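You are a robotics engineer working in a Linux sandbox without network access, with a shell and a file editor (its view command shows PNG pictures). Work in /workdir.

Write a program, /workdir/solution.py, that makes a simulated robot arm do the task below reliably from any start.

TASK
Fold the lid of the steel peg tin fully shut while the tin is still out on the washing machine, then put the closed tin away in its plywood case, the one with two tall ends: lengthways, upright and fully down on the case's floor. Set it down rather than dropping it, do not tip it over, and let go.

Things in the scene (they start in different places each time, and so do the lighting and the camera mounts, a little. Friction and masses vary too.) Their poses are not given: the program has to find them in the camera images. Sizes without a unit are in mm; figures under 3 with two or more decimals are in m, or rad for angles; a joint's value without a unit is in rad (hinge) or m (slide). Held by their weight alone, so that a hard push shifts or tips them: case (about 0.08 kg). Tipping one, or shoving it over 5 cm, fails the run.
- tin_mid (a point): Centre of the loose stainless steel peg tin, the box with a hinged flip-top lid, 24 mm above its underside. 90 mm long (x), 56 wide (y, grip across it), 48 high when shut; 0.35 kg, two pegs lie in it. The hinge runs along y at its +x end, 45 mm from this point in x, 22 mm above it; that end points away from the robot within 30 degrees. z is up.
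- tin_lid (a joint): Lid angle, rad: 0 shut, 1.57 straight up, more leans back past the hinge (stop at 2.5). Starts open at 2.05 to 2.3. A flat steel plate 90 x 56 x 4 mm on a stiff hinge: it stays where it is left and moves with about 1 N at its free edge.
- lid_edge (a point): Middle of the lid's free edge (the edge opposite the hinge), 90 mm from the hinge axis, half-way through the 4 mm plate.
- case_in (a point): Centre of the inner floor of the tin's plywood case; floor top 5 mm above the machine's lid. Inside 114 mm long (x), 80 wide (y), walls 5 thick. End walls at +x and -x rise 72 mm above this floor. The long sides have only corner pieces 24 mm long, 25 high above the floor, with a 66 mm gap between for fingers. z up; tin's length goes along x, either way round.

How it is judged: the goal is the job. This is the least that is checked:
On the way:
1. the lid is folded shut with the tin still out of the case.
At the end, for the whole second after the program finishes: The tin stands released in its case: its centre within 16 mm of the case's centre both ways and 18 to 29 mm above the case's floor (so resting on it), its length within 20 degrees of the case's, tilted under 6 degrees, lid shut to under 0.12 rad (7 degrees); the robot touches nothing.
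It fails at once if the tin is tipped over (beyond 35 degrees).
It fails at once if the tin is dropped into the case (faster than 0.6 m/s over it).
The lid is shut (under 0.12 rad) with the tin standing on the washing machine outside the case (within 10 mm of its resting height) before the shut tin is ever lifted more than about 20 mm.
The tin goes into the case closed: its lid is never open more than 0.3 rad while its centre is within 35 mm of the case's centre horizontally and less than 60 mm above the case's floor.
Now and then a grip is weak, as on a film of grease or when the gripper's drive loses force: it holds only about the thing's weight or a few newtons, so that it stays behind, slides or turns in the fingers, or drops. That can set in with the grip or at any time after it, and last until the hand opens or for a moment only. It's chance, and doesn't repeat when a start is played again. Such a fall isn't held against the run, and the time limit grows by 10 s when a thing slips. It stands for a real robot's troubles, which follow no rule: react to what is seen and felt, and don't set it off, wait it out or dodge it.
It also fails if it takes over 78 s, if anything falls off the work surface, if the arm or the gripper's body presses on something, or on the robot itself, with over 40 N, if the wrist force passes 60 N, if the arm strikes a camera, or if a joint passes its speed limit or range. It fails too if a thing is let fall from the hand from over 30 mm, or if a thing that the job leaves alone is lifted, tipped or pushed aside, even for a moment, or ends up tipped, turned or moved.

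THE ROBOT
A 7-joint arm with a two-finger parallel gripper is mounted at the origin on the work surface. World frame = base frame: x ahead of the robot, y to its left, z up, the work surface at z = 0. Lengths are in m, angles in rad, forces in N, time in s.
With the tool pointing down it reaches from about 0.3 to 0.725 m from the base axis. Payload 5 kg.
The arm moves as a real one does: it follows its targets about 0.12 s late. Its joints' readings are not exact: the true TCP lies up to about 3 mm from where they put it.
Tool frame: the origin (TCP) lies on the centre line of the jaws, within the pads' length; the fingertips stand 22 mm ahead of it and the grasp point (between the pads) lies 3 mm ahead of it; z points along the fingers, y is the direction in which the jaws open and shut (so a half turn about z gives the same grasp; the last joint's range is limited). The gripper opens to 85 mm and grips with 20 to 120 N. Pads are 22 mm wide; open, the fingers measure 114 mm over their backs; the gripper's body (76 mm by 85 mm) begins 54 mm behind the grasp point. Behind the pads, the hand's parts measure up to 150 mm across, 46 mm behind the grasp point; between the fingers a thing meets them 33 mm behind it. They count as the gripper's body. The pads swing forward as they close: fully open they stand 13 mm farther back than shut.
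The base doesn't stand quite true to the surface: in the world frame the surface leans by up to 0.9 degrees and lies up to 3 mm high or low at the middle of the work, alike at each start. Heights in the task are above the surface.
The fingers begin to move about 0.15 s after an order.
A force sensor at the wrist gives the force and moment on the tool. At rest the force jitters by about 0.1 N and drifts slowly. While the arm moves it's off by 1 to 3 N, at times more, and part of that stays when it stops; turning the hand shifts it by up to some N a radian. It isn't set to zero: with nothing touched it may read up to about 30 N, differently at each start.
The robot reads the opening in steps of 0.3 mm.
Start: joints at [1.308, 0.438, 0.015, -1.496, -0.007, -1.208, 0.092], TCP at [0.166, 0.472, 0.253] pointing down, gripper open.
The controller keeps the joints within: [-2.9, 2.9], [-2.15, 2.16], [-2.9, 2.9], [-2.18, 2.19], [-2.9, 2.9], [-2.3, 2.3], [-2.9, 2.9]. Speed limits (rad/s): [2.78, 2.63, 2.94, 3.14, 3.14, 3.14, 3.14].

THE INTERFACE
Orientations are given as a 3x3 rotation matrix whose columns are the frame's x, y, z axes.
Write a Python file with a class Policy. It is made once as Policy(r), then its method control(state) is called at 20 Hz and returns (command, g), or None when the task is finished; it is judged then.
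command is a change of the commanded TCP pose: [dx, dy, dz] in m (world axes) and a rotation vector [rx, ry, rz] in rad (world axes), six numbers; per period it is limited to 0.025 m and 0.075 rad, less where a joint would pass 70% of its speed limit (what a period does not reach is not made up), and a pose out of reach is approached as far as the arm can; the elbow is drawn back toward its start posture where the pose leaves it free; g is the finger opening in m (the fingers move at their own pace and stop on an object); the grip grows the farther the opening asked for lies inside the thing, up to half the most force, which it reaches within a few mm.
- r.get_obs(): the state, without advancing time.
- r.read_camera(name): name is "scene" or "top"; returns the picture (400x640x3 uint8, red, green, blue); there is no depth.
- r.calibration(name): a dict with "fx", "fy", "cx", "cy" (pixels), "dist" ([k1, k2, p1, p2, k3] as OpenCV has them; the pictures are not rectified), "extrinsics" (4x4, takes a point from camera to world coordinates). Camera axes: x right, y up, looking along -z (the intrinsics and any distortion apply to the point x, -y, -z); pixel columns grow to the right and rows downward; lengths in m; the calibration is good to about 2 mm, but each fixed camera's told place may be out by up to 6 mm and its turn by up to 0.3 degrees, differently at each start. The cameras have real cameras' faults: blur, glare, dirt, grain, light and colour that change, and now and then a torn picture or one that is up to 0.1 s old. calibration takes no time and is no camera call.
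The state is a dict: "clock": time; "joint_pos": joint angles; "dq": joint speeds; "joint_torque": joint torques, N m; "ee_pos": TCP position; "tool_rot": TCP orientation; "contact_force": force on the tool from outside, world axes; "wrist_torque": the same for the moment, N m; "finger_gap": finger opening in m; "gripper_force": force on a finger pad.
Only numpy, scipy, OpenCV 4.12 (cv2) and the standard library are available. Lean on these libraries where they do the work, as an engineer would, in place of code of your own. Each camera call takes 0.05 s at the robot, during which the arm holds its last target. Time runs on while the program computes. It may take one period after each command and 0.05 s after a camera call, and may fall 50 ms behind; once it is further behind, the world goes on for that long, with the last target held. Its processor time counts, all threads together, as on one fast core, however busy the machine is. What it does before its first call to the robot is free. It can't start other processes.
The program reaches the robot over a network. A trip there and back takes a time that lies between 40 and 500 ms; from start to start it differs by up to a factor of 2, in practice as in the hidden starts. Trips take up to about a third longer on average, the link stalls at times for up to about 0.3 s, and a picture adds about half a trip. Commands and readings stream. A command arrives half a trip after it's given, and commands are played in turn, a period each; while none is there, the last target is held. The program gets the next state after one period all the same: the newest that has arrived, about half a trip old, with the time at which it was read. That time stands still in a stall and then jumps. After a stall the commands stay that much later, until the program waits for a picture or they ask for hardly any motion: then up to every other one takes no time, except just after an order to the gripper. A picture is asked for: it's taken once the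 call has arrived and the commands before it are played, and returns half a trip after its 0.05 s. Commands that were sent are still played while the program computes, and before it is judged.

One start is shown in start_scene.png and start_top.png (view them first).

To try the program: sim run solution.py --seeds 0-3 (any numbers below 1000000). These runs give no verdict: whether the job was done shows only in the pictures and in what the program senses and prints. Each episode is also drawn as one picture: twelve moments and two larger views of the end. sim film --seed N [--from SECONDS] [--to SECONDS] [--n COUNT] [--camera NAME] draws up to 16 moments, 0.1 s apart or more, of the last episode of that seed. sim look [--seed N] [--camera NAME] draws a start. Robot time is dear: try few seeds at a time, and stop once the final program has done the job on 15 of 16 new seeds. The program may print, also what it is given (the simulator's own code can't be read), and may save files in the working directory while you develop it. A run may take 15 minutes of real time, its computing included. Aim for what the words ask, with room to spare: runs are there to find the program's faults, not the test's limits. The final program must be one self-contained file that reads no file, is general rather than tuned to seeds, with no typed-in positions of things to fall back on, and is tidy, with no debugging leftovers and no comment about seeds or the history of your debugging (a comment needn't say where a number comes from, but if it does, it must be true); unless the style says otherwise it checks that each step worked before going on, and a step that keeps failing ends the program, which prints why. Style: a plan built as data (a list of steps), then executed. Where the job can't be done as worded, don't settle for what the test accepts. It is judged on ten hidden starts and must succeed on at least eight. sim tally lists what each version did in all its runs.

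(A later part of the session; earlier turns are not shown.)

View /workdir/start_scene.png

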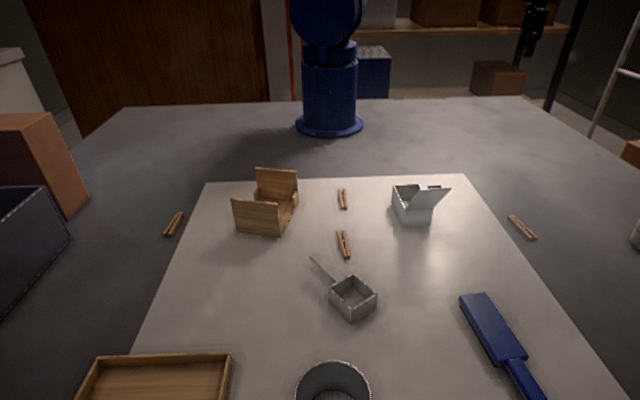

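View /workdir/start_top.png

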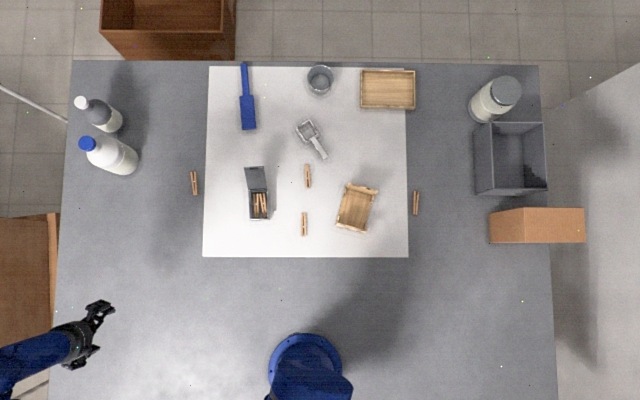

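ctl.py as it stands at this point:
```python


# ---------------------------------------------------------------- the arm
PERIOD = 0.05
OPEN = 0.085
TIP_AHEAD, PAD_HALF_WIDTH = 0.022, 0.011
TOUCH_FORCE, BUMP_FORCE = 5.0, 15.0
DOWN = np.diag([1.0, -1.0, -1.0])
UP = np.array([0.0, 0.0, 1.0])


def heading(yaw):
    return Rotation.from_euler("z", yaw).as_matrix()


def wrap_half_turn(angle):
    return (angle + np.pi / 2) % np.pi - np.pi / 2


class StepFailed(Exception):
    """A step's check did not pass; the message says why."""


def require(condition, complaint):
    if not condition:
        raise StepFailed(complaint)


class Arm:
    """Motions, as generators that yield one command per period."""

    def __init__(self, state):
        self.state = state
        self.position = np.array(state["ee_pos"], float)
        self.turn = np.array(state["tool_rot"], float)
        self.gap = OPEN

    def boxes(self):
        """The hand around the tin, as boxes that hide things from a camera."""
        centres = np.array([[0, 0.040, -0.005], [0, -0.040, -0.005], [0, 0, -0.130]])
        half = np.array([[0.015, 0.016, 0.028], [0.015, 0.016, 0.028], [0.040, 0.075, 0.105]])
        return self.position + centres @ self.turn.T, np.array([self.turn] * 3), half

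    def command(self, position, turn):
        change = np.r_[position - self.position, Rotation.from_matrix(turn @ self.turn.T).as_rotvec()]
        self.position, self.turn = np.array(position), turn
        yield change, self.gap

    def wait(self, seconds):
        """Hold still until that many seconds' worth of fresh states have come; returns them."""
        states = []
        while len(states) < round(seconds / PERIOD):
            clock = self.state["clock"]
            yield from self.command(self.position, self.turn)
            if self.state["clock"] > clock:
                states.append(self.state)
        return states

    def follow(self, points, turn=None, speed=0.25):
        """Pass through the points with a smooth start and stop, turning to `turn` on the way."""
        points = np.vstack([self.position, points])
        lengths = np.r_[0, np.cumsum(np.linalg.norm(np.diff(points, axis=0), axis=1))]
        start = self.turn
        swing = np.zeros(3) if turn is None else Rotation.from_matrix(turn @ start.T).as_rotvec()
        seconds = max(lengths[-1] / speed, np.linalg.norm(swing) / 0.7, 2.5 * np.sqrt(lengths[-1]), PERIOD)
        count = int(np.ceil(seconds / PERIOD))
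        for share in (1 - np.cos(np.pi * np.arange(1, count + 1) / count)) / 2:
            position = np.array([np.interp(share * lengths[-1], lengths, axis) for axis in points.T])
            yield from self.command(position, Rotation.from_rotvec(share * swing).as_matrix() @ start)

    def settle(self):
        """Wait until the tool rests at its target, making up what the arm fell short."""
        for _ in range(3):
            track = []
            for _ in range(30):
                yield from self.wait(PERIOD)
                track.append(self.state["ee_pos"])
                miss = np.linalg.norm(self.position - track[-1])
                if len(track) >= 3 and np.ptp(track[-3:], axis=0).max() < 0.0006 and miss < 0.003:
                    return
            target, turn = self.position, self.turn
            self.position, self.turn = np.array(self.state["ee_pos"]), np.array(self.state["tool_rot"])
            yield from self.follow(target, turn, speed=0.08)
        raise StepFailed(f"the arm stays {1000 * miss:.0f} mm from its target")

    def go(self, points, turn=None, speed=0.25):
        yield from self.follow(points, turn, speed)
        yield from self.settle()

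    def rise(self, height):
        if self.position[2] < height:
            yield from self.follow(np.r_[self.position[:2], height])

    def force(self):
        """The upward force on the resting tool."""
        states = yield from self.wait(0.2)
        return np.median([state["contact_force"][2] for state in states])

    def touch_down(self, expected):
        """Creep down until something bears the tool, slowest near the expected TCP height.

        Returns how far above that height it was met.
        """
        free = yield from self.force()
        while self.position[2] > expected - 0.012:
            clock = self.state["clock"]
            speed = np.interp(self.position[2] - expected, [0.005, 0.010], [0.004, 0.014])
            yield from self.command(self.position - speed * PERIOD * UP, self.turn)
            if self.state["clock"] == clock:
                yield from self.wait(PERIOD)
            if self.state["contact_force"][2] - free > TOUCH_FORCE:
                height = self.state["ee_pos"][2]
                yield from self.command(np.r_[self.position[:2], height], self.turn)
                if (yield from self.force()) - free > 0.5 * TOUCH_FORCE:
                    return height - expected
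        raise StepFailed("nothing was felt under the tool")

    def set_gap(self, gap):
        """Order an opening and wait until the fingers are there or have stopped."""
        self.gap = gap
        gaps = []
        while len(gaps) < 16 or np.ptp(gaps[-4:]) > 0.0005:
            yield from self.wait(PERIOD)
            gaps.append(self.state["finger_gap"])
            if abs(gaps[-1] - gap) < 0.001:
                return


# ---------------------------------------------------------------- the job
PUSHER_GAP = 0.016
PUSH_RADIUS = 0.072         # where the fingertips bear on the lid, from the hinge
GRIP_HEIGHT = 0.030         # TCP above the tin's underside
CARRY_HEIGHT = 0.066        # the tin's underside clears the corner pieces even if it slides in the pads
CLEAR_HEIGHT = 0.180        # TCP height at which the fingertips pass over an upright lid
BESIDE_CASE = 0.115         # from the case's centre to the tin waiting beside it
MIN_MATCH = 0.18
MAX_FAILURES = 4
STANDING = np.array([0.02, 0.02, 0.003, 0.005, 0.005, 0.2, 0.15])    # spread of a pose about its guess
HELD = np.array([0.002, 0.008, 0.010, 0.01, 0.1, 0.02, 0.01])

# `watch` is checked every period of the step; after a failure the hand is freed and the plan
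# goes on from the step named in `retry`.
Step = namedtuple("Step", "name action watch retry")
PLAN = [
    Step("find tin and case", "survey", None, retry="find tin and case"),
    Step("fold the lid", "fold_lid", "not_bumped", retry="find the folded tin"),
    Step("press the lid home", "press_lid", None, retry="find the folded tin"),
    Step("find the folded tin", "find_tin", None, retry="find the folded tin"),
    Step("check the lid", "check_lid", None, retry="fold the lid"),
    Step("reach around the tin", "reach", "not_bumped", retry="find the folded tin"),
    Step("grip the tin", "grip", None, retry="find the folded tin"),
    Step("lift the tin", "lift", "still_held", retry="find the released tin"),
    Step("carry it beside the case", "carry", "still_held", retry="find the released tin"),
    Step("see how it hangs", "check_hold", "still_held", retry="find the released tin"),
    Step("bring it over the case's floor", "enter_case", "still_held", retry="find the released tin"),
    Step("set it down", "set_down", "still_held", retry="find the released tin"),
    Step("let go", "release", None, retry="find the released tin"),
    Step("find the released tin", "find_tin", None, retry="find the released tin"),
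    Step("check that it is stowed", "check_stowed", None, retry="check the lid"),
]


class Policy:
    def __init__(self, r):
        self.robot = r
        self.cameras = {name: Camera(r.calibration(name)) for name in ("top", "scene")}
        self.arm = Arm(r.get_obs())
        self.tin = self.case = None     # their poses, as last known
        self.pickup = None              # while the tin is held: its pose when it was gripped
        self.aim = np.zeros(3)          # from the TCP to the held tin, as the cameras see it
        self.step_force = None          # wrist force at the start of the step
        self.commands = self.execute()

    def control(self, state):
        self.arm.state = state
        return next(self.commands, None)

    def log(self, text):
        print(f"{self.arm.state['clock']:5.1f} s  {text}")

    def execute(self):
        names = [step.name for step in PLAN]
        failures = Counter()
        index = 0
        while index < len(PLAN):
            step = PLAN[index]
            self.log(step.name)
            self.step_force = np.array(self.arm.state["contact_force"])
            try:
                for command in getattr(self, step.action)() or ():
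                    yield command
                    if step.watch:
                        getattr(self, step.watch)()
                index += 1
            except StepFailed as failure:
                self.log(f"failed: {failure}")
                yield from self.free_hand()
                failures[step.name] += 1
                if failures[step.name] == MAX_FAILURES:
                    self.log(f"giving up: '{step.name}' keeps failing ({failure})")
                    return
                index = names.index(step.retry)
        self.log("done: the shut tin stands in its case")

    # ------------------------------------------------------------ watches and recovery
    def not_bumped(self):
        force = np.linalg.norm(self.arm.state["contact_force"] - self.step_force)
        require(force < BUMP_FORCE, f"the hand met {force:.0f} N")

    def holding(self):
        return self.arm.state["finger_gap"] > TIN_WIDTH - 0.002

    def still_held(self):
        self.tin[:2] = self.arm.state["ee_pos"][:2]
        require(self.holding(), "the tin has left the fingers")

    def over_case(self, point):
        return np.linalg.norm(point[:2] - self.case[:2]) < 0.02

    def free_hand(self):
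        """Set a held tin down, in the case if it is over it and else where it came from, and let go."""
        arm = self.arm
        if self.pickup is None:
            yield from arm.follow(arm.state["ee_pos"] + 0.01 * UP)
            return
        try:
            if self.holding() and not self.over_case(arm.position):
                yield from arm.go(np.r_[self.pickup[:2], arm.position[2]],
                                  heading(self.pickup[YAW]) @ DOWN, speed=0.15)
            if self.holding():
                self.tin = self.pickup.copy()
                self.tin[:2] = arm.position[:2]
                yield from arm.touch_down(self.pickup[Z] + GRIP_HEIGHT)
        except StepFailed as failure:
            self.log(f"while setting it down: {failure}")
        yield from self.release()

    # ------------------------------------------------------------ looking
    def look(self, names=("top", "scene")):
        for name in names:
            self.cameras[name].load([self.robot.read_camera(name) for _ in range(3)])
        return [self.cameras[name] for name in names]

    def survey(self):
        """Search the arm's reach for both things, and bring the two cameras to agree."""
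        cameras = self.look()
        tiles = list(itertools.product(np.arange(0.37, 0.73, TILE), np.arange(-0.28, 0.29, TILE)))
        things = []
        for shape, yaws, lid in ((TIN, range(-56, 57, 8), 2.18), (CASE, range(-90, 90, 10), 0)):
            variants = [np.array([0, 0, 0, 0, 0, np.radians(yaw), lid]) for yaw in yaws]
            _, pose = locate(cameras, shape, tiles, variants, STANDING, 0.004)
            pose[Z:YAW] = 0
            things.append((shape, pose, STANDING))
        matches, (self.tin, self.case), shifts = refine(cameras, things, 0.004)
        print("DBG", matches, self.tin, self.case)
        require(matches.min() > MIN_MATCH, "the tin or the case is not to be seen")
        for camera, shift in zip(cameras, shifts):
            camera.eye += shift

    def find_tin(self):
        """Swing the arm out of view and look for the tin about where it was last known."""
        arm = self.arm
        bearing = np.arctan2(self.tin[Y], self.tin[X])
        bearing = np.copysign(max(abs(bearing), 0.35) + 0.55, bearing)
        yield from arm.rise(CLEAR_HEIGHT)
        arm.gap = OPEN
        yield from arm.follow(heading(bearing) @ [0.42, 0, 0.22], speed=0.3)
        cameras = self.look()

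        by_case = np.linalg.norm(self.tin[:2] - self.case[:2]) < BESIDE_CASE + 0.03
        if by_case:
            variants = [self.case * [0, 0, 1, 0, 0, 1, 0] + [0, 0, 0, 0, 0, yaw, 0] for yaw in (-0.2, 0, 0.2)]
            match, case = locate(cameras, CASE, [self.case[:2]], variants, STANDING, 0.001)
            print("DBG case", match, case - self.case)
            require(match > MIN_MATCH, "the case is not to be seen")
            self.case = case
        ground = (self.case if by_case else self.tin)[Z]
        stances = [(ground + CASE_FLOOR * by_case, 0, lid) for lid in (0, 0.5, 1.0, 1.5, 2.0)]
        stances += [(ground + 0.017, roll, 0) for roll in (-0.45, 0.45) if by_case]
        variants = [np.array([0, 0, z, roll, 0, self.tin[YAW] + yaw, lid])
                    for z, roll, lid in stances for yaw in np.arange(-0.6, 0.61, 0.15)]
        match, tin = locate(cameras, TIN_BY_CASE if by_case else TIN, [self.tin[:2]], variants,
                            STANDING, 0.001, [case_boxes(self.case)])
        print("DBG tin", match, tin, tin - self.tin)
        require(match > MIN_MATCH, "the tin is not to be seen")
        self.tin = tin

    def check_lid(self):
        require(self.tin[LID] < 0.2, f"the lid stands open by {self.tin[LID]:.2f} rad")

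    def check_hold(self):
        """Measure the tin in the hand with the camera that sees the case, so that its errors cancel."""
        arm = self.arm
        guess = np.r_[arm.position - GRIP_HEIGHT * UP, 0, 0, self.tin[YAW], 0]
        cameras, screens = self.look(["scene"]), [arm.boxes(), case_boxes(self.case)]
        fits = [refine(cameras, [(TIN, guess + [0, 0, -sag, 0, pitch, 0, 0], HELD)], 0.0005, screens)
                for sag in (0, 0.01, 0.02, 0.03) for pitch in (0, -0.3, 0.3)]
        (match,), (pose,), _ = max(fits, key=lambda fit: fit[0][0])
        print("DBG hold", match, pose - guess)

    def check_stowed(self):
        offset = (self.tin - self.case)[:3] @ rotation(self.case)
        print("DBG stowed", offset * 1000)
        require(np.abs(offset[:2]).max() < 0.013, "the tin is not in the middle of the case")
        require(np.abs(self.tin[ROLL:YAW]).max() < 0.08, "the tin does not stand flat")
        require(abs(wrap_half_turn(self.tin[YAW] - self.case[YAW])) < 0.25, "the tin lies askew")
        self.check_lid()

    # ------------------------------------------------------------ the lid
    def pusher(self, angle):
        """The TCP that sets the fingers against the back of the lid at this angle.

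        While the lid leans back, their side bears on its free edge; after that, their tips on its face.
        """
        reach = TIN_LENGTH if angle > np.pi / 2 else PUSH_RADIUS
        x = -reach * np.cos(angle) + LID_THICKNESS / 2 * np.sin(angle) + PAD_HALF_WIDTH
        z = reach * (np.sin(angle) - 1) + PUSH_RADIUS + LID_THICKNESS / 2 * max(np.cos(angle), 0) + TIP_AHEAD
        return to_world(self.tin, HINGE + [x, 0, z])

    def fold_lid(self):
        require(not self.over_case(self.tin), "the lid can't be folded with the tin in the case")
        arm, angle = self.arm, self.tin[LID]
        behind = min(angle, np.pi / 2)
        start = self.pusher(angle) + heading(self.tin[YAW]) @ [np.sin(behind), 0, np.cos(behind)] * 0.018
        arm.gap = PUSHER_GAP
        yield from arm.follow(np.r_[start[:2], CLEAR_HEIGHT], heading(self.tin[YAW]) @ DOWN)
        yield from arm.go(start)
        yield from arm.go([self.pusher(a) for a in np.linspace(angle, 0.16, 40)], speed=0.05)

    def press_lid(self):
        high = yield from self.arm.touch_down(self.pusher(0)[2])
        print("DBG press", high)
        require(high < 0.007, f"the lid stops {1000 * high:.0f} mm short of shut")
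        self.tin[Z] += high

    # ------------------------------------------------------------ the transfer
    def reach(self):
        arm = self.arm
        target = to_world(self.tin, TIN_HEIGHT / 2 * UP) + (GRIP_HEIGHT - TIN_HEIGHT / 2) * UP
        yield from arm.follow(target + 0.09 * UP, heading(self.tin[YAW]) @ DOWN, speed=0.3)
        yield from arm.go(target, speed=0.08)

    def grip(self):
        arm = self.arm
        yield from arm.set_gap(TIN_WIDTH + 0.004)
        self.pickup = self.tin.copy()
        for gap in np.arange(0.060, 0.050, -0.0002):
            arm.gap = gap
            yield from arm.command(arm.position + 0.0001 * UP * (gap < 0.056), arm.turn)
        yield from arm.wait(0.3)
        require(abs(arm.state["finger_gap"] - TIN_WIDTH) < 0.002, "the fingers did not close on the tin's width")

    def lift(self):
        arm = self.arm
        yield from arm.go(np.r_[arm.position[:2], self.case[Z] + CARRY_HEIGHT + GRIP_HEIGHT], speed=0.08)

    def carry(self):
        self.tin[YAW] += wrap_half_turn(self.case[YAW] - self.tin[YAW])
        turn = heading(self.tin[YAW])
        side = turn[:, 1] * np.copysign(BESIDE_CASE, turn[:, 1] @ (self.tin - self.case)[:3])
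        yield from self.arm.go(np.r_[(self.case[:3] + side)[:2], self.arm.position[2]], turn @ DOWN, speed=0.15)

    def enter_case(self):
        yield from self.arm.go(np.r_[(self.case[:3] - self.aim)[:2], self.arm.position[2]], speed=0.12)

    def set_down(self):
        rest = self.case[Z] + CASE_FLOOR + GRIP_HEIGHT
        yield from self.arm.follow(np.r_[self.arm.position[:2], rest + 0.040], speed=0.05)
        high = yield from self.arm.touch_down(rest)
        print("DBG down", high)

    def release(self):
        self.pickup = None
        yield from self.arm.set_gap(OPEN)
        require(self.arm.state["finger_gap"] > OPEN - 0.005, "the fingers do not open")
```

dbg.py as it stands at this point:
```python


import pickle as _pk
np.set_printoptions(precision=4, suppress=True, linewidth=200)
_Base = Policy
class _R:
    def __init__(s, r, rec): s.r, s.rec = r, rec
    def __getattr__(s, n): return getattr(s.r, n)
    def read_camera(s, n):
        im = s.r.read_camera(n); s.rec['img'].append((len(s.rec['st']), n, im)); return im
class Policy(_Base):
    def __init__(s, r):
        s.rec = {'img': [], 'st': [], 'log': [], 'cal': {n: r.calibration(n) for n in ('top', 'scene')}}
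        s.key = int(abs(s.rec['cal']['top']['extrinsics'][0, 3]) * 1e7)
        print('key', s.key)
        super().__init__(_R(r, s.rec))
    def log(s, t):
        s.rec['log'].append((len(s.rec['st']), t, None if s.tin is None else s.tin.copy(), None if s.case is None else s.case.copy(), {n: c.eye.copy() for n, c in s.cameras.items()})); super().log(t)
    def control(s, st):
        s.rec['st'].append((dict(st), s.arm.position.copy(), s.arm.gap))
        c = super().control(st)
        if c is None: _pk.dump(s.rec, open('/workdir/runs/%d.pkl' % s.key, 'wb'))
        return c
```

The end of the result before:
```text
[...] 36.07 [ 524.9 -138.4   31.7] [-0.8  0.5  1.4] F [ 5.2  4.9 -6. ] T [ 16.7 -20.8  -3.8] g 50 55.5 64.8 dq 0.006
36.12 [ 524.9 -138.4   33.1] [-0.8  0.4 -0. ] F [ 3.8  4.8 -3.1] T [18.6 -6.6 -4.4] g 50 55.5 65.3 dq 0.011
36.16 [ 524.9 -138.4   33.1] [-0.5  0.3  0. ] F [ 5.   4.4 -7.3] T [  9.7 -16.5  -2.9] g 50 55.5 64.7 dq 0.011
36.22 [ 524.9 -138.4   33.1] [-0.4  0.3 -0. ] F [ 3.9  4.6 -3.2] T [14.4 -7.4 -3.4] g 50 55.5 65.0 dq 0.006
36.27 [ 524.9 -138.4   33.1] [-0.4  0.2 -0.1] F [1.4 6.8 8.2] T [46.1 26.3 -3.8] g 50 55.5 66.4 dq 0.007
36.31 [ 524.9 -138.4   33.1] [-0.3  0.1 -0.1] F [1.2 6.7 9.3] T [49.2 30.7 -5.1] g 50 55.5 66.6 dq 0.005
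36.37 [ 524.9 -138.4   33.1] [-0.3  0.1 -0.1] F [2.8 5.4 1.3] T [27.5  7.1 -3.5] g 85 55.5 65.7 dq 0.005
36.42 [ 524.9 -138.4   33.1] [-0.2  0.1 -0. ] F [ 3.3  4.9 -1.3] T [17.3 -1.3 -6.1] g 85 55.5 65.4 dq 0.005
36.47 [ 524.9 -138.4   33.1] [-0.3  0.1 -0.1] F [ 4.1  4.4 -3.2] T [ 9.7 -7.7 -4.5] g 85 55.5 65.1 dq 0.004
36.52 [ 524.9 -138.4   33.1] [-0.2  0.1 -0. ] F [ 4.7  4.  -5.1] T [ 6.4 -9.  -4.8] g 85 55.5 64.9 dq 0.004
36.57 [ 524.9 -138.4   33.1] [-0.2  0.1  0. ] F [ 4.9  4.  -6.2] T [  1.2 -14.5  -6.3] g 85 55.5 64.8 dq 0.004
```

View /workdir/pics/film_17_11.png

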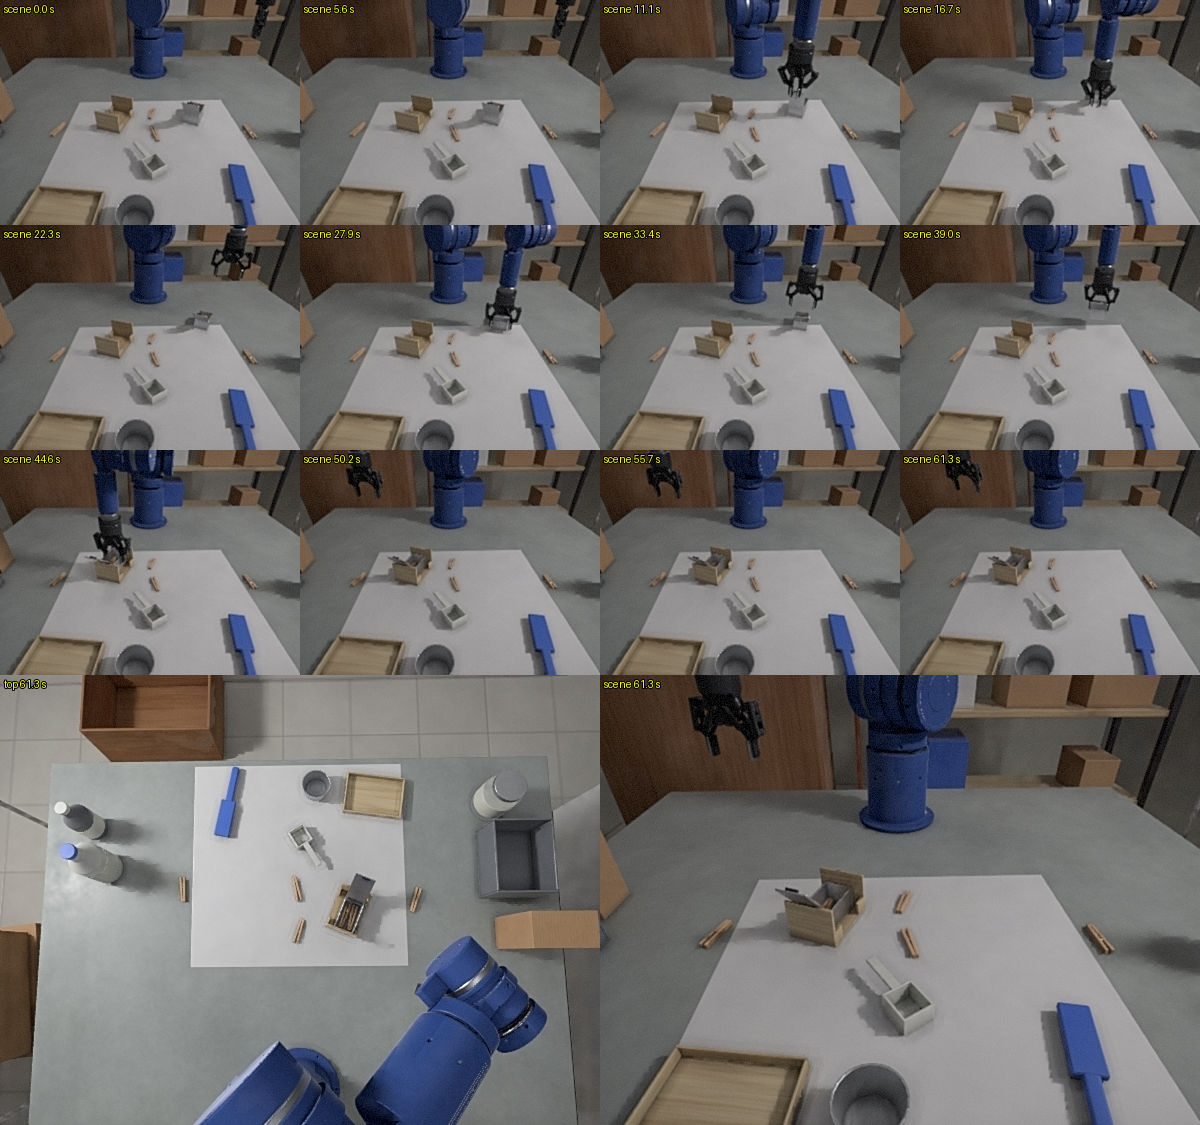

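```bash
cd /workdir; cat > kin.py <<'E'
import pickle,glob,numpy as np
from scipy.spatial.transform import Rotation as R
from scipy.optimize import least_squares
def fk(q,p,full=False):
    T=np.eye(3);x=np.zeros(3);O=[];A=[]
    for i,(ax,s) in enumerate(zip('zyzyzyz',(1,1,1,-1,1,-1,1))):
        x=x+T@{1:np.array([p[4],0,p[0]]),3:np.array([p[5],0,p[1]]),5:np.array([p[6],0,p[2]])}.get(i,np.zeros(3))
        a=s*np.eye(3)['xyz'.index(ax)];O.append(x);A.append(T@a);T=T@R.from_rotvec(a*q[i]).as_matrix()
    x=x+T@[0,0,p[3]]
    return (x,T,np.array(O),np.array(A)) if full else (x,T)
if __name__=='__main__':
    S=[s[0] for f in glob.glob('runs/*.pkl') for s in pickle.load(open(f,'rb'))['st'][::25]]
    r=least_squares(lambda p:np.concatenate([fk(s['joint_pos'],p)[0]-s['ee_pos'] for s in S]),[.34,.39,.37,.3,0,0,0])
    print(r.x,np.abs(r.fun).max());print(fk(S[30]['joint_pos'],r.x)[1].T@S[30]['tool_rot'])
    print(np.round([s['joint_pos'] for s in S[:30]],2))
E
python3 kin.py
```

```text
[ 0.6458739   0.43052205  0.36831372  0.64002666 -0.08169937  0.03738684
 -0.0292455 ] 0.05241568631057367
[[-9.99999893e-01 -4.63100877e-04  8.93591599e-18]
 [ 4.63100877e-04 -9.99999893e-01 -7.02470603e-18]
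 [-8.70995117e-17  5.96436385e-18  1.00000000e+00]]
[[ 1.31  0.44  0.02 -1.5  -0.01 -1.21  0.09]
 [ 1.01  0.43 -0.2  -1.62  0.1  -1.09  0.24]
 [ 0.37  0.74 -0.22 -1.25  0.16 -1.16  0.6 ]
 [ 0.31  0.78 -0.11 -1.34  0.09 -1.02  0.66]
 [ 0.34  0.68 -0.07 -1.48  0.05 -0.98  0.73]
 [ 0.48  0.6  -0.08 -1.71  0.06 -0.83  0.84]
 [ 0.5   0.64 -0.07 -1.78  0.06 -0.73  0.87]
 [ 0.5   0.65 -0.06 -1.79  0.06 -0.71  0.87]
 [ 0.49  0.66 -0.06 -1.79  0.05 -0.69  0.88]
 [ 0.49  0.67 -0.06 -1.79  0.05 -0.68  0.88]
 [ 0.49  0.68 -0.05 -1.8   0.05 -0.67  0.88]
 [ 0.49  0.47 -0.05 -1.69  0.03 -0.97  0.89]
 [ 1.02  0.31 -0.02 -1.8   0.01 -1.03  1.47]
 [ 0.62  0.5  -0.05 -1.87  0.03 -0.77  0.86]
 [ 0.62  0.68 -0.05 -1.92  0.06 -0.54  0.84]
 [ 0.63  0.69 -0.06 -1.92  0.08 -0.54  0.82]
 [ 0.63  0.69 -0.07 -1.91  0.08 -0.55  0.82]
 [ 0.63  0.68 -0.08 -1.91  0.09 -0.55  0.81]
 [ 0.68  0.41 -0.11 -1.79  0.05 -0.94  0.87]
 [ 1.15  0.31 -0.03 -1.81  0.01 -1.02  1.41]
 [ 0.79  0.46 -0.12 -2.    0.08 -0.68  0.94]
 [ 0.77  0.64 -0.09 -2.05  0.12 -0.46  0.91]
 [ 0.78  0.64 -0.1  -2.05  0.14 -0.46  0.89]
 [ 0.79  0.64 -0.11 -2.04  0.14 -0.47  0.89]
 [ 0.81  0.51 -0.15 -2.01  0.12 -0.62  0.91]
 [ 0.55  0.53 -0.14 -1.95  0.11 -0.66  0.69]
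 [ 0.06  0.68 -0.05 -1.64  0.04 -0.83  0.36]
 [-0.17  0.64 -0.05 -1.72  0.04 -0.79  0.14]
 [-0.17  0.68 -0.04 -1.74  0.04 -0.73  0.13]
 [-0.17  0.71 -0.04 -1.74  0.04 -0.69  0.14]]
```

```bash
cd /workdir; cat > kin2.py <<'E'
from kin import *
np.set_printoptions(precision=4,suppress=True)
S=[s[0] for f in glob.glob('runs/*.pkl') for s in pickle.load(open(f,'rb'))['st'][::3]]
A=[];b=[]
for s in S:
    T=np.eye(3);row=[T]
    for q,ax,sg in zip(s['joint_pos'],'zyzyzyz',(1,1,1,-1,1,-1,1)):
        T=T@R.from_rotvec(sg*np.eye(3)['xyz'.index(ax)]*q).as_matrix();row.append(T)
    A.append(np.hstack(row));b.append(s['ee_pos'])
A=np.vstack(A);b=np.concatenate(b)
x=np.linalg.lstsq(A,b,rcond=1e-7)[0];print(x.reshape(-1,3),np.abs(A@x-b).max())
E
python3 kin2.py
```

```text
[[ 0.      0.      0.1655]
 [-0.      0.0499  0.1655]
 [ 0.      0.0499  0.2101]
 [-0.     -0.0413  0.2101]
 [ 0.     -0.0413  0.1704]
 [-0.     -0.0299  0.1704]
 [ 0.     -0.0299  0.1684]
 [ 0.     -0.      0.1684]] 1.4988010832439613e-15
```

```bash
cd /workdir; cat > kin3.py <<'E'
import numpy as np,itertools
from scipy.spatial.transform import Rotation as R
np.set_printoptions(precision=2,suppress=True,linewidth=200)
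OFF=[[0,0,.331],[0,.0998,0],[0,0,.4202],[0,-.0826,0],[0,0,.3408],[0,-.0598,0],[0,0,.3368]]
AX=np.array([[0,0,1],[0,1,0],[0,0,1],[0,-1,0],[0,0,1],[0,-1,0],[0,0,1.]])
q0=np.array([1.308,0.438,0.015,-1.496,-0.007,-1.208,0.092])
def fk(q):
    T=np.eye(3);x=np.zeros(3);O=[];A=[]
    for a,o,t in zip(AX,OFF,q):
        O.append(x);A.append(T@a);T=T@R.from_rotvec(a*t).as_matrix();x=x+T@o
    return x,T@np.diag([-1,-1,1]),np.vstack([np.cross(A,x-np.array(O)).T,np.array(A).T])
def step(q,p,T):
    for _ in range(3):
        x,C,J=fk(q);e=np.r_[p-x,R.from_matrix(T@C.T).as_rotvec()];Ji=J.T@np.linalg.inv(J@J.T+1e-4*np.eye(6))
        q=q+Ji@e+.02*(np.eye(7)-Ji@J)@((q0-q)*[0,0,1,0,1,0,0])
    return q
print(fk(q0)[0])
D=np.diag([1.,-1,-1])
for x,y,yaw,a0 in itertools.product((.44,.54),(.13,-.21),(-.52,0,.52),(2.3,)):
    H=R.from_euler('z',yaw).as_matrix()
    def pose(a,th,r=.068): return np.array([x,y,0])+H@[.045-r*np.cos(a),0,.046+r*np.sin(a)],H@R.from_euler('y',th).as_matrix()@D
    def wd(p,T): return np.linalg.norm(p-.337*T[:,2]-[0,0,.331])
    th0=next((t for t in np.arange(.6,-.3,-.05) if wd(pose(a0,t)[0]-.06*pose(a0,t)[1][:,2],pose(a0,t)[1])<.73),-.3)
    q=q0.copy();p0,T0,_=fk(q);p,T=pose(a0,th0);rv=R.from_matrix(T@T0.T).as_rotvec()
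    for s in np.linspace(0,1,40): q=step(q,p0+s*(p-p0),R.from_rotvec(s*rv).as_matrix()@T0)
    Q=[]
    for a in np.linspace(a0,1.25,50): q=step(q,*pose(a,th0+a-a0));Q.append(q)
    th1=th0+1.25-a0
    for s in np.linspace(0,1,30): q=step(q,*pose(1.25-.65*s,th1*(1-s)));Q.append(q)
    Q=np.array(Q);print(x,y,yaw,'th %.2f %.2f'%(th0,th1),'wd %.2f'%wd(*pose(1.25,th1)),'q4',Q[:,3].min().round(2),Q[:,3].max().round(2),'q6',Q[:,5].min().round(2),Q[:,5].max().round(2),'v',np.abs(np.diff(Q,axis=0)).max(0)*20,'q7',abs(Q[:,6]).max().round(2))
E
python3 kin3.py
```

```text
[0.17 0.47 0.25]
0.44 0.13 -0.52 th 0.60 -0.45 wd 0.39 q4 -1.99 -0.89 q6 -1.68 -0.3 v [0.77 0.43 0.58 0.65 0.31 0.62 0.61] q7 1.29
0.44 0.13 0 th 0.45 -0.60 wd 0.31 q4 -2.21 -0.87 q6 -1.64 0.2 v [0.59 0.44 0.47 0.79 0.41 0.84 0.31] q7 0.53
0.44 0.13 0.52 th 0.45 -0.60 wd 0.30 q4 -2.43 -0.87 q6 -1.64 0.2 v [1.09 0.45 1.24 0.81 0.51 1.08 0.46] q7 0.51
0.44 -0.21 -0.52 th 0.35 -0.70 wd 0.30 q4 -2.29 -0.82 q6 -1.58 0.41 v [0.28 0.47 0.26 0.88 0.23 1.03 0.12] q7 0.17
0.44 -0.21 0 th 0.40 -0.65 wd 0.34 q4 -2.38 -0.84 q6 -1.59 0.08 v [1.91 0.46 2.32 0.84 0.8  1.04 1.03] q7 1.18
0.44 -0.21 0.52 th 0.60 -0.45 wd 0.44 q4 -1.92 -0.92 q6 -1.6 -0.59 v [0.7  0.39 0.43 0.57 0.59 0.59 0.86] q7 1.51
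0.54 0.13 -0.52 th 0.25 -0.80 wd 0.42 q4 -1.84 -0.81 q6 -1.47 -0.08 v [0.72 0.75 0.71 0.75 0.33 0.72 0.51] q7 1.44
0.54 0.13 0 th 0.15 -0.90 wd 0.33 q4 -2.13 -0.82 q6 -1.41 0.6 v [0.57 0.45 0.54 0.9  0.45 1.08 0.2 ] q7 0.42
0.54 0.13 0.52 th 0.15 -0.90 wd 0.33 q4 -2.43 -0.85 q6 -1.39 0.63 v [0.95 0.44 1.09 0.87 0.61 1.16 0.44] q7 0.62
0.54 -0.21 -0.52 th 0.10 -0.95 wd 0.33 q4 -2.14 -0.74 q6 -1.4 0.72 v [0.42 0.48 0.41 1.   0.36 1.27 0.12] q7 0.26
0.54 -0.21 0 th 0.10 -0.95 wd 0.36 q4 -2.41 -0.8 q6 -1.37 0.56 v [1.16 0.55 1.34 0.91 0.73 1.11 0.58] q7 0.86
0.54 -0.21 0.52 th 0.25 -0.80 wd 0.47 q4 -1.84 -0.8 q6 -1.45 -0.54 v [0.67 0.4  0.52 0.7  0.69 0.67 0.93] q7 1.88
```

```bash
cd /workdir; python3 - <<'E'
s=open('ctl.py').read()
def rep(a,b,new):
    global s
    i=s.index(a);j=s.index(b,i) if b else len(s)
    s=s[:i]+new+s[j:]
s=s.replace('TOUCH_FORCE, BUMP_FORCE = 5.0, 15.0\n','''TOUCH_FORCE, BUMP_FORCE = 5.0, 20.0
TOOL_LENGTH, EASY_REACH = 0.337, 0.54       # wrist to TCP; the wrist's distance from the base at mid-reach
''')
s=s.replace("[0.004, 0.014]","[0.004, 0.012]")
s=s.replace('''def wrap_half_turn''','''def tool_turn(yaw, lean=0.0):
    """The tool pointing down with its jaws across the heading, its wrist leaning along the heading."""
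    return Rotation.from_euler("yz", [lean, yaw]).as_matrix() @ np.diag([1.0, -1.0, -1.0])


def wrap_half_turn''').replace("DOWN = np.diag([1.0, -1.0, -1.0])\n","")
rep("    def follow(","    def settle",'''    def trace(self, path, seconds):
        """Run along path(share) -> (position, orientation) with a smooth start and stop."""
        count = int(seconds / PERIOD) + 1
        for share in (1 - np.cos(np.pi * np.arange(1, count + 1) / count)) / 2:
            yield from self.command(*path(share))

    def follow(self, points, turn=None, speed=0.25):
        """Pass through the points, turning to `turn` on the way."""
        points = np.vstack([self.position, points])
        lengths = np.r_[0, np.cumsum(np.linalg.norm(np.diff(points, axis=0), axis=1))]
        start = self.turn
        swing = np.zeros(3) if turn is None else Rotation.from_matrix(turn @ start.T).as_rotvec()

        def path(share):
            return (np.array([np.interp(share * lengths[-1], lengths, axis) for axis in points.T]),
                    Rotation.from_rotvec(share * swing).as_matrix() @ start)

        yield from self.trace(path, max(lengths[-1] / speed, 2.5 * np.sqrt(lengths[-1]), np.linalg.norm(swing) / 0.6))

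''')
rep("# ---------------------------------------------------------------- the job","    def control",'''    def pinch(self, width):
        """Close gently on a known width. A harder grip would drive the thing into what it stands on."""
        yield from self.set_gap(width + 0.008)
        for self.gap in np.linspace(self.gap, width - 0.0004, 10):
            yield from self.wait(PERIOD)
        yield from self.wait(0.5)
        print("DBG pinch", self.state["gripper_force"], self.state["finger_gap"])
        require(self.state["gripper_force"] > 8, "the fingers feel no firm grip")
        require(self.state["finger_gap"] < width + 0.003, "the fingers stop on something too wide")


# ---------------------------------------------------------------- the job
PUSHER_GAP = 0.016
LID_RADIUS = 0.072          # where the fingers pinch or push the lid, from the hinge
PUSHABLE = 0.95             # lid angle below which a push closes the lid rather than slides the tin
STROKE = 0.70               # the most the hand turns with the lid in one pinch
HINGE_LIFT = 0.005          # a stroke raises the hinge, so that errors never press the tin down
GRIP_HEIGHT = 0.030         # TCP above the tin's underside
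CARRY_HEIGHT = 0.066        # the tin's underside clears the corner pieces even if it slides in the pads
CLEAR_HEIGHT = 0.175        # TCP height at which the fingertips pass over an upright lid
BESIDE_CASE = 0.115         # from the case's centre to the tin waiting beside it
MIN_MATCH, GOOD_MATCH = 0.18, 0.29
MAX_FAILURES = 4
STANDING = np.array([0.02, 0.02, 0.003, 0.005, 0.005, 0.2, 0.15])    # spread of a pose about its guess
HELD = np.array([0.002, 0.008, 0.010, 0.01, 0.1, 0.02, 0.01])

# `watch` is checked every period of a step. When a step fails, the hand is freed and the plan goes
# on from the step named in `retry`, after a new look at the tin if `look` is set.
Step = namedtuple("Step", "action watch retry look", defaults=(None, None, False))
PLAN = [
    Step("survey"),
    Step("turn_lid", retry="turn_lid", look=True),
    Step("push_lid", "not_bumped", retry="turn_lid", look=True),
    Step("press_lid", retry="turn_lid", look=True),
    Step("find_tin"),
    Step("check_lid", retry="turn_lid"),
    Step("reach", "not_bumped", retry="check_lid", look=True),
    Step("grip", retry="check_lid", look=True),
    Step("lift", "still_held", retry="check_stowed", look=True),
    Step("carry", "still_held", retry="check_stowed", look=True),
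    Step("check_hold", retry="check_stowed", look=True),
    Step("enter_case", "still_held", retry="check_stowed", look=True),
    Step("set_down", "still_held", retry="check_stowed", look=True),
    Step("release"),
    Step("find_tin"),
    Step("check_stowed", retry="check_lid"),
]


class Policy:
    def __init__(self, r):
        self.robot = r
        self.cameras = {name: Camera(r.calibration(name)) for name in ("top", "scene")}
        self.arm = Arm(r.get_obs())
        self.tin = self.case = None     # their poses, as last known
        self.pickup = None              # while the tin is held: its pose when it was gripped
        self.aim = np.zeros(2)          # from the TCP to the held tin, as the cameras see it
        self.step_force = None          # wrist force at the start of the step
        self.commands = self.execute()

''')
rep("    def execute","    # ------------------------------------------------------------ watches",'''    def execute(self):
        actions = [step.action for step in PLAN]
        failures = Counter()
        steps = list(PLAN)
        while steps:
            step = steps[0]
            self.log(step.action)
            self.step_force = np.array(self.arm.state["contact_force"])
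            try:
                for command in getattr(self, step.action)() or ():
                    yield command
                    if step.watch:
                        getattr(self, step.watch)()
                steps.pop(0)
            except StepFailed as failure:
                self.log(f"{step.action} failed: {failure}")
                yield from self.free_hand()
                failures[step.action] += 1
                if failures[step.action] == MAX_FAILURES:
                    self.log(f"giving up: {step.action} keeps failing ({failure})")
                    return
                if step.retry:
                    steps = [Step("find_tin")] * step.look + PLAN[actions.index(step.retry):]
        self.log("done: the shut tin stands in its case")

''')
s=s.replace('return self.arm.state["finger_gap"] > TIN_WIDTH - 0.002','return self.arm.state["gripper_force"] > 0.7')
s=s.replace('''            yield from arm.follow(arm.state["ee_pos"] + 0.01 * UP)
            return''','''            yield from arm.follow(arm.state["ee_pos"] - 0.005 * arm.turn[:, 2])
            yield from arm.set_gap(OPEN)
            return''')
s=s.replace('''heading(self.pickup[YAW]) @ DOWN, speed=0.15)''','''tool_turn(self.pickup[YAW]), speed=0.15)''')
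s=s.replace('''yield from arm.follow(heading(bearing) @ [0.42, 0, 0.22], speed=0.3)''','''yield from arm.follow(heading(bearing) @ [0.42, 0, 0.22], tool_turn(self.tin[YAW]), speed=0.3)''')
rep("        match, tin = locate(cameras, TIN_BY","        print(\"DBG tin",'''        for steps in ([0], [-TILE, 0, TILE]):
            tiles = self.tin[:2] + list(itertools.product(steps, steps))
            match, tin = locate(cameras, TIN_BY_CASE if by_case else TIN, tiles, variants,
                                STANDING, 0.001, [case_boxes(self.case)])
            if match > GOOD_MATCH:
                break
''')
s=s.replace('''        print("DBG hold", match, pose - guess)
''','''        print("DBG hold", match, pose - guess)
        self.aim = np.zeros(2)
        if match > MIN_MATCH:
            require(guess[Z] - pose[Z] < 0.015, "the tin has slid down in the fingers")
            require(abs(pose[PITCH]) < 0.25, "the tin has turned in the fingers")
            self.aim = np.clip((pose - guess)[:2], -0.006, 0.006)
''')
rep("    def pusher","    def press_lid",'''    def on_lid(self, angle):
        """The point of the lid that the fingers work on, at this angle."""
        return to_world(self.tin, HINGE + LID_RADIUS * np.array([-np.cos(angle), 0, np.sin(angle)]))

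    def pusher(self, angle):
        """The TCP that sets the fingertips on the back of the lid at this angle."""
        face = LID_THICKNESS / 2 * np.array([np.sin(angle), 0, np.cos(angle)])
        return self.on_lid(angle) + heading(self.tin[YAW]) @ (face + [PAD_HALF_WIDTH, 0, TIP_AHEAD])

    def turn_lid(self):
        """Pinch the lid's sides and turn it about its hinge, in strokes, until a push will do.

        The hinge is stiffer than the tin's hold on the machine, so pushing an open lid slides the tin.
        """
        require(not self.over_case(self.tin), "the lid can't be folded with the tin in the case")
        arm, yaw = self.arm, self.tin[YAW]
        strokes = max(int(np.ceil((self.tin[LID] - PUSHABLE) / STROKE)), 0)
        angles = np.linspace(self.tin[LID], PUSHABLE, strokes + 1)
        for start, end in zip(angles, angles[1:]):
            radius = np.linalg.norm(self.on_lid((start + end) / 2)[:2])
            lean = np.clip((EASY_REACH - radius) / TOOL_LENGTH, -0.4, 0.1) + (start - end) / 2
            if start == angles[0]:
                yield from arm.follow(np.r_[self.on_lid(start)[:2], CLEAR_HEIGHT], tool_turn(yaw, lean))
            yield from arm.go(self.on_lid(start), tool_turn(yaw, lean), speed=0.08)
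            yield from arm.pinch(TIN_WIDTH)

            def path(share):
                turned = share * (start - end)
                return (self.on_lid(start - turned) + HINGE_LIFT * np.sqrt(share) * UP,
                        tool_turn(yaw, lean - turned))

            self.log("DBG stroke")
            yield from arm.trace(path, 2.0)
            yield from arm.settle()
            yield from arm.set_gap(TIN_WIDTH + 0.018)

    def push_lid(self):
        """Sweep the closed fingertips from behind the upright position down to just above shut."""
        arm, yaw = self.arm, self.tin[YAW]
        start = self.pusher(np.pi / 2) + 0.010 * heading(yaw)[:, 0]
        yield from arm.rise(CLEAR_HEIGHT)
        arm.gap = PUSHER_GAP
        yield from arm.go(np.r_[start[:2], CLEAR_HEIGHT], tool_turn(yaw))
        yield from arm.go([start] + [self.pusher(a) for a in np.linspace(np.pi / 2, 0.16, 30)], speed=0.06)

''')
s=s.replace("heading(self.tin[YAW]) @ DOWN","tool_turn(self.tin[YAW])").replace("turn @ DOWN","tool_turn(self.tin[YAW])")
rep("    def grip(","    def lift",'''    def grip(self):
        yield from self.arm.pinch(TIN_WIDTH)
        self.pickup = self.tin.copy()

''')
s=s.replace("(self.case[:3] - self.aim)[:2]","self.case[:2] - self.aim")
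open('ctl.py','w').write(s)
E
cat vis.py ctl.py dbg.py > dev.py; sim run dev.py --seeds 11
```

```text
seed 11: ran (64.0 s, 6.77 s of it while the program computed)
  peaks (forces smoothed over 0.04 s; joint_speed as a share of its limit): {'wrist_N': 17.87, 'joint_speed': 0.38}
  printed:
    key 3621853
      0.0 s  survey
    DBG [0.3395 0.4989] [ 0.4529  0.1584 -0.0012  0.002  -0.0009 -0.47    2.216 ] [ 0.4674 -0.1387 -0.0025  0.0043 -0.0018 -0.368   0.    ]
      0.0 s  turn_lid
    DBG pinch 15.924210548400879 0.05577
     11.6 s  DBG stroke
    DBG pinch 7.382198096020147 0.05577
     17.5 s  turn_lid failed: the fingers feel no firm grip
     18.2 s  find_tin
    DBG tin 0.2914696096630057 [ 0.4571  0.1544 -0.0016  0.0018  0.0002 -0.4881  1.7892] [ 0.0042 -0.004  -0.0004 -0.0002  0.0011 -0.0181 -0.4268]
     20.2 s  turn_lid
    DBG pinch 13.944358974695206 0.05577
     25.4 s  DBG stroke
    DBG pinch 8.816252266847187 0.05577
     30.8 s  DBG stroke
     33.4 s  push_lid
     38.1 s  press_lid
    DBG press 0.0024715203843190398
     40.4 s  find_tin
    DBG tin 0.3666230826616528 [ 0.457   0.1489 -0.0004  0.0019  0.0001 -0.4762  0.0095] [-0.0001 -0.0056 -0.0012  0.     -0.0001  0.0119 -1.7797]
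     42.5 s  check_lid
     42.5 s  reach
     46.6 s  grip
    DBG pinch 15.667548403143883 0.056056
     48.0 s  lift
     49.0 s  carry
     50.7 s  check_hold
    DBG hold 0.29465812966227534 [-0.0001 -0.0058  0.0038 -0.0011 -0.0239 -0.002  -0.    ]
     50.7 s  enter_case
     52.5 s  set_down
    DBG down -0.0005878859288510896
     58.3 s  release
     58.7 s  find_tin
    DBG case 0.4629770184176837 [-0.0004 -0.0003  0.0002 -0.0002  0.0029 -0.0018 -0.    ]
    DBG tin 0.3792095839201985 [ 0.4652 -0.1366  0.0034  0.0014 -0.0014 -0.3783 -0.0083] [-0.0023 -0.0039  0.0037 -0.0004 -0.0015 -0.0103 -0.0179]
     61.0 s  check_stowed
    DBG stowed [-2.5518  1.5939  5.6529]
     61.0 s  done: the shut tin stands in its case
seed 11 drawn, picture: /workdir/pics/film_18_11.png
1 run
```

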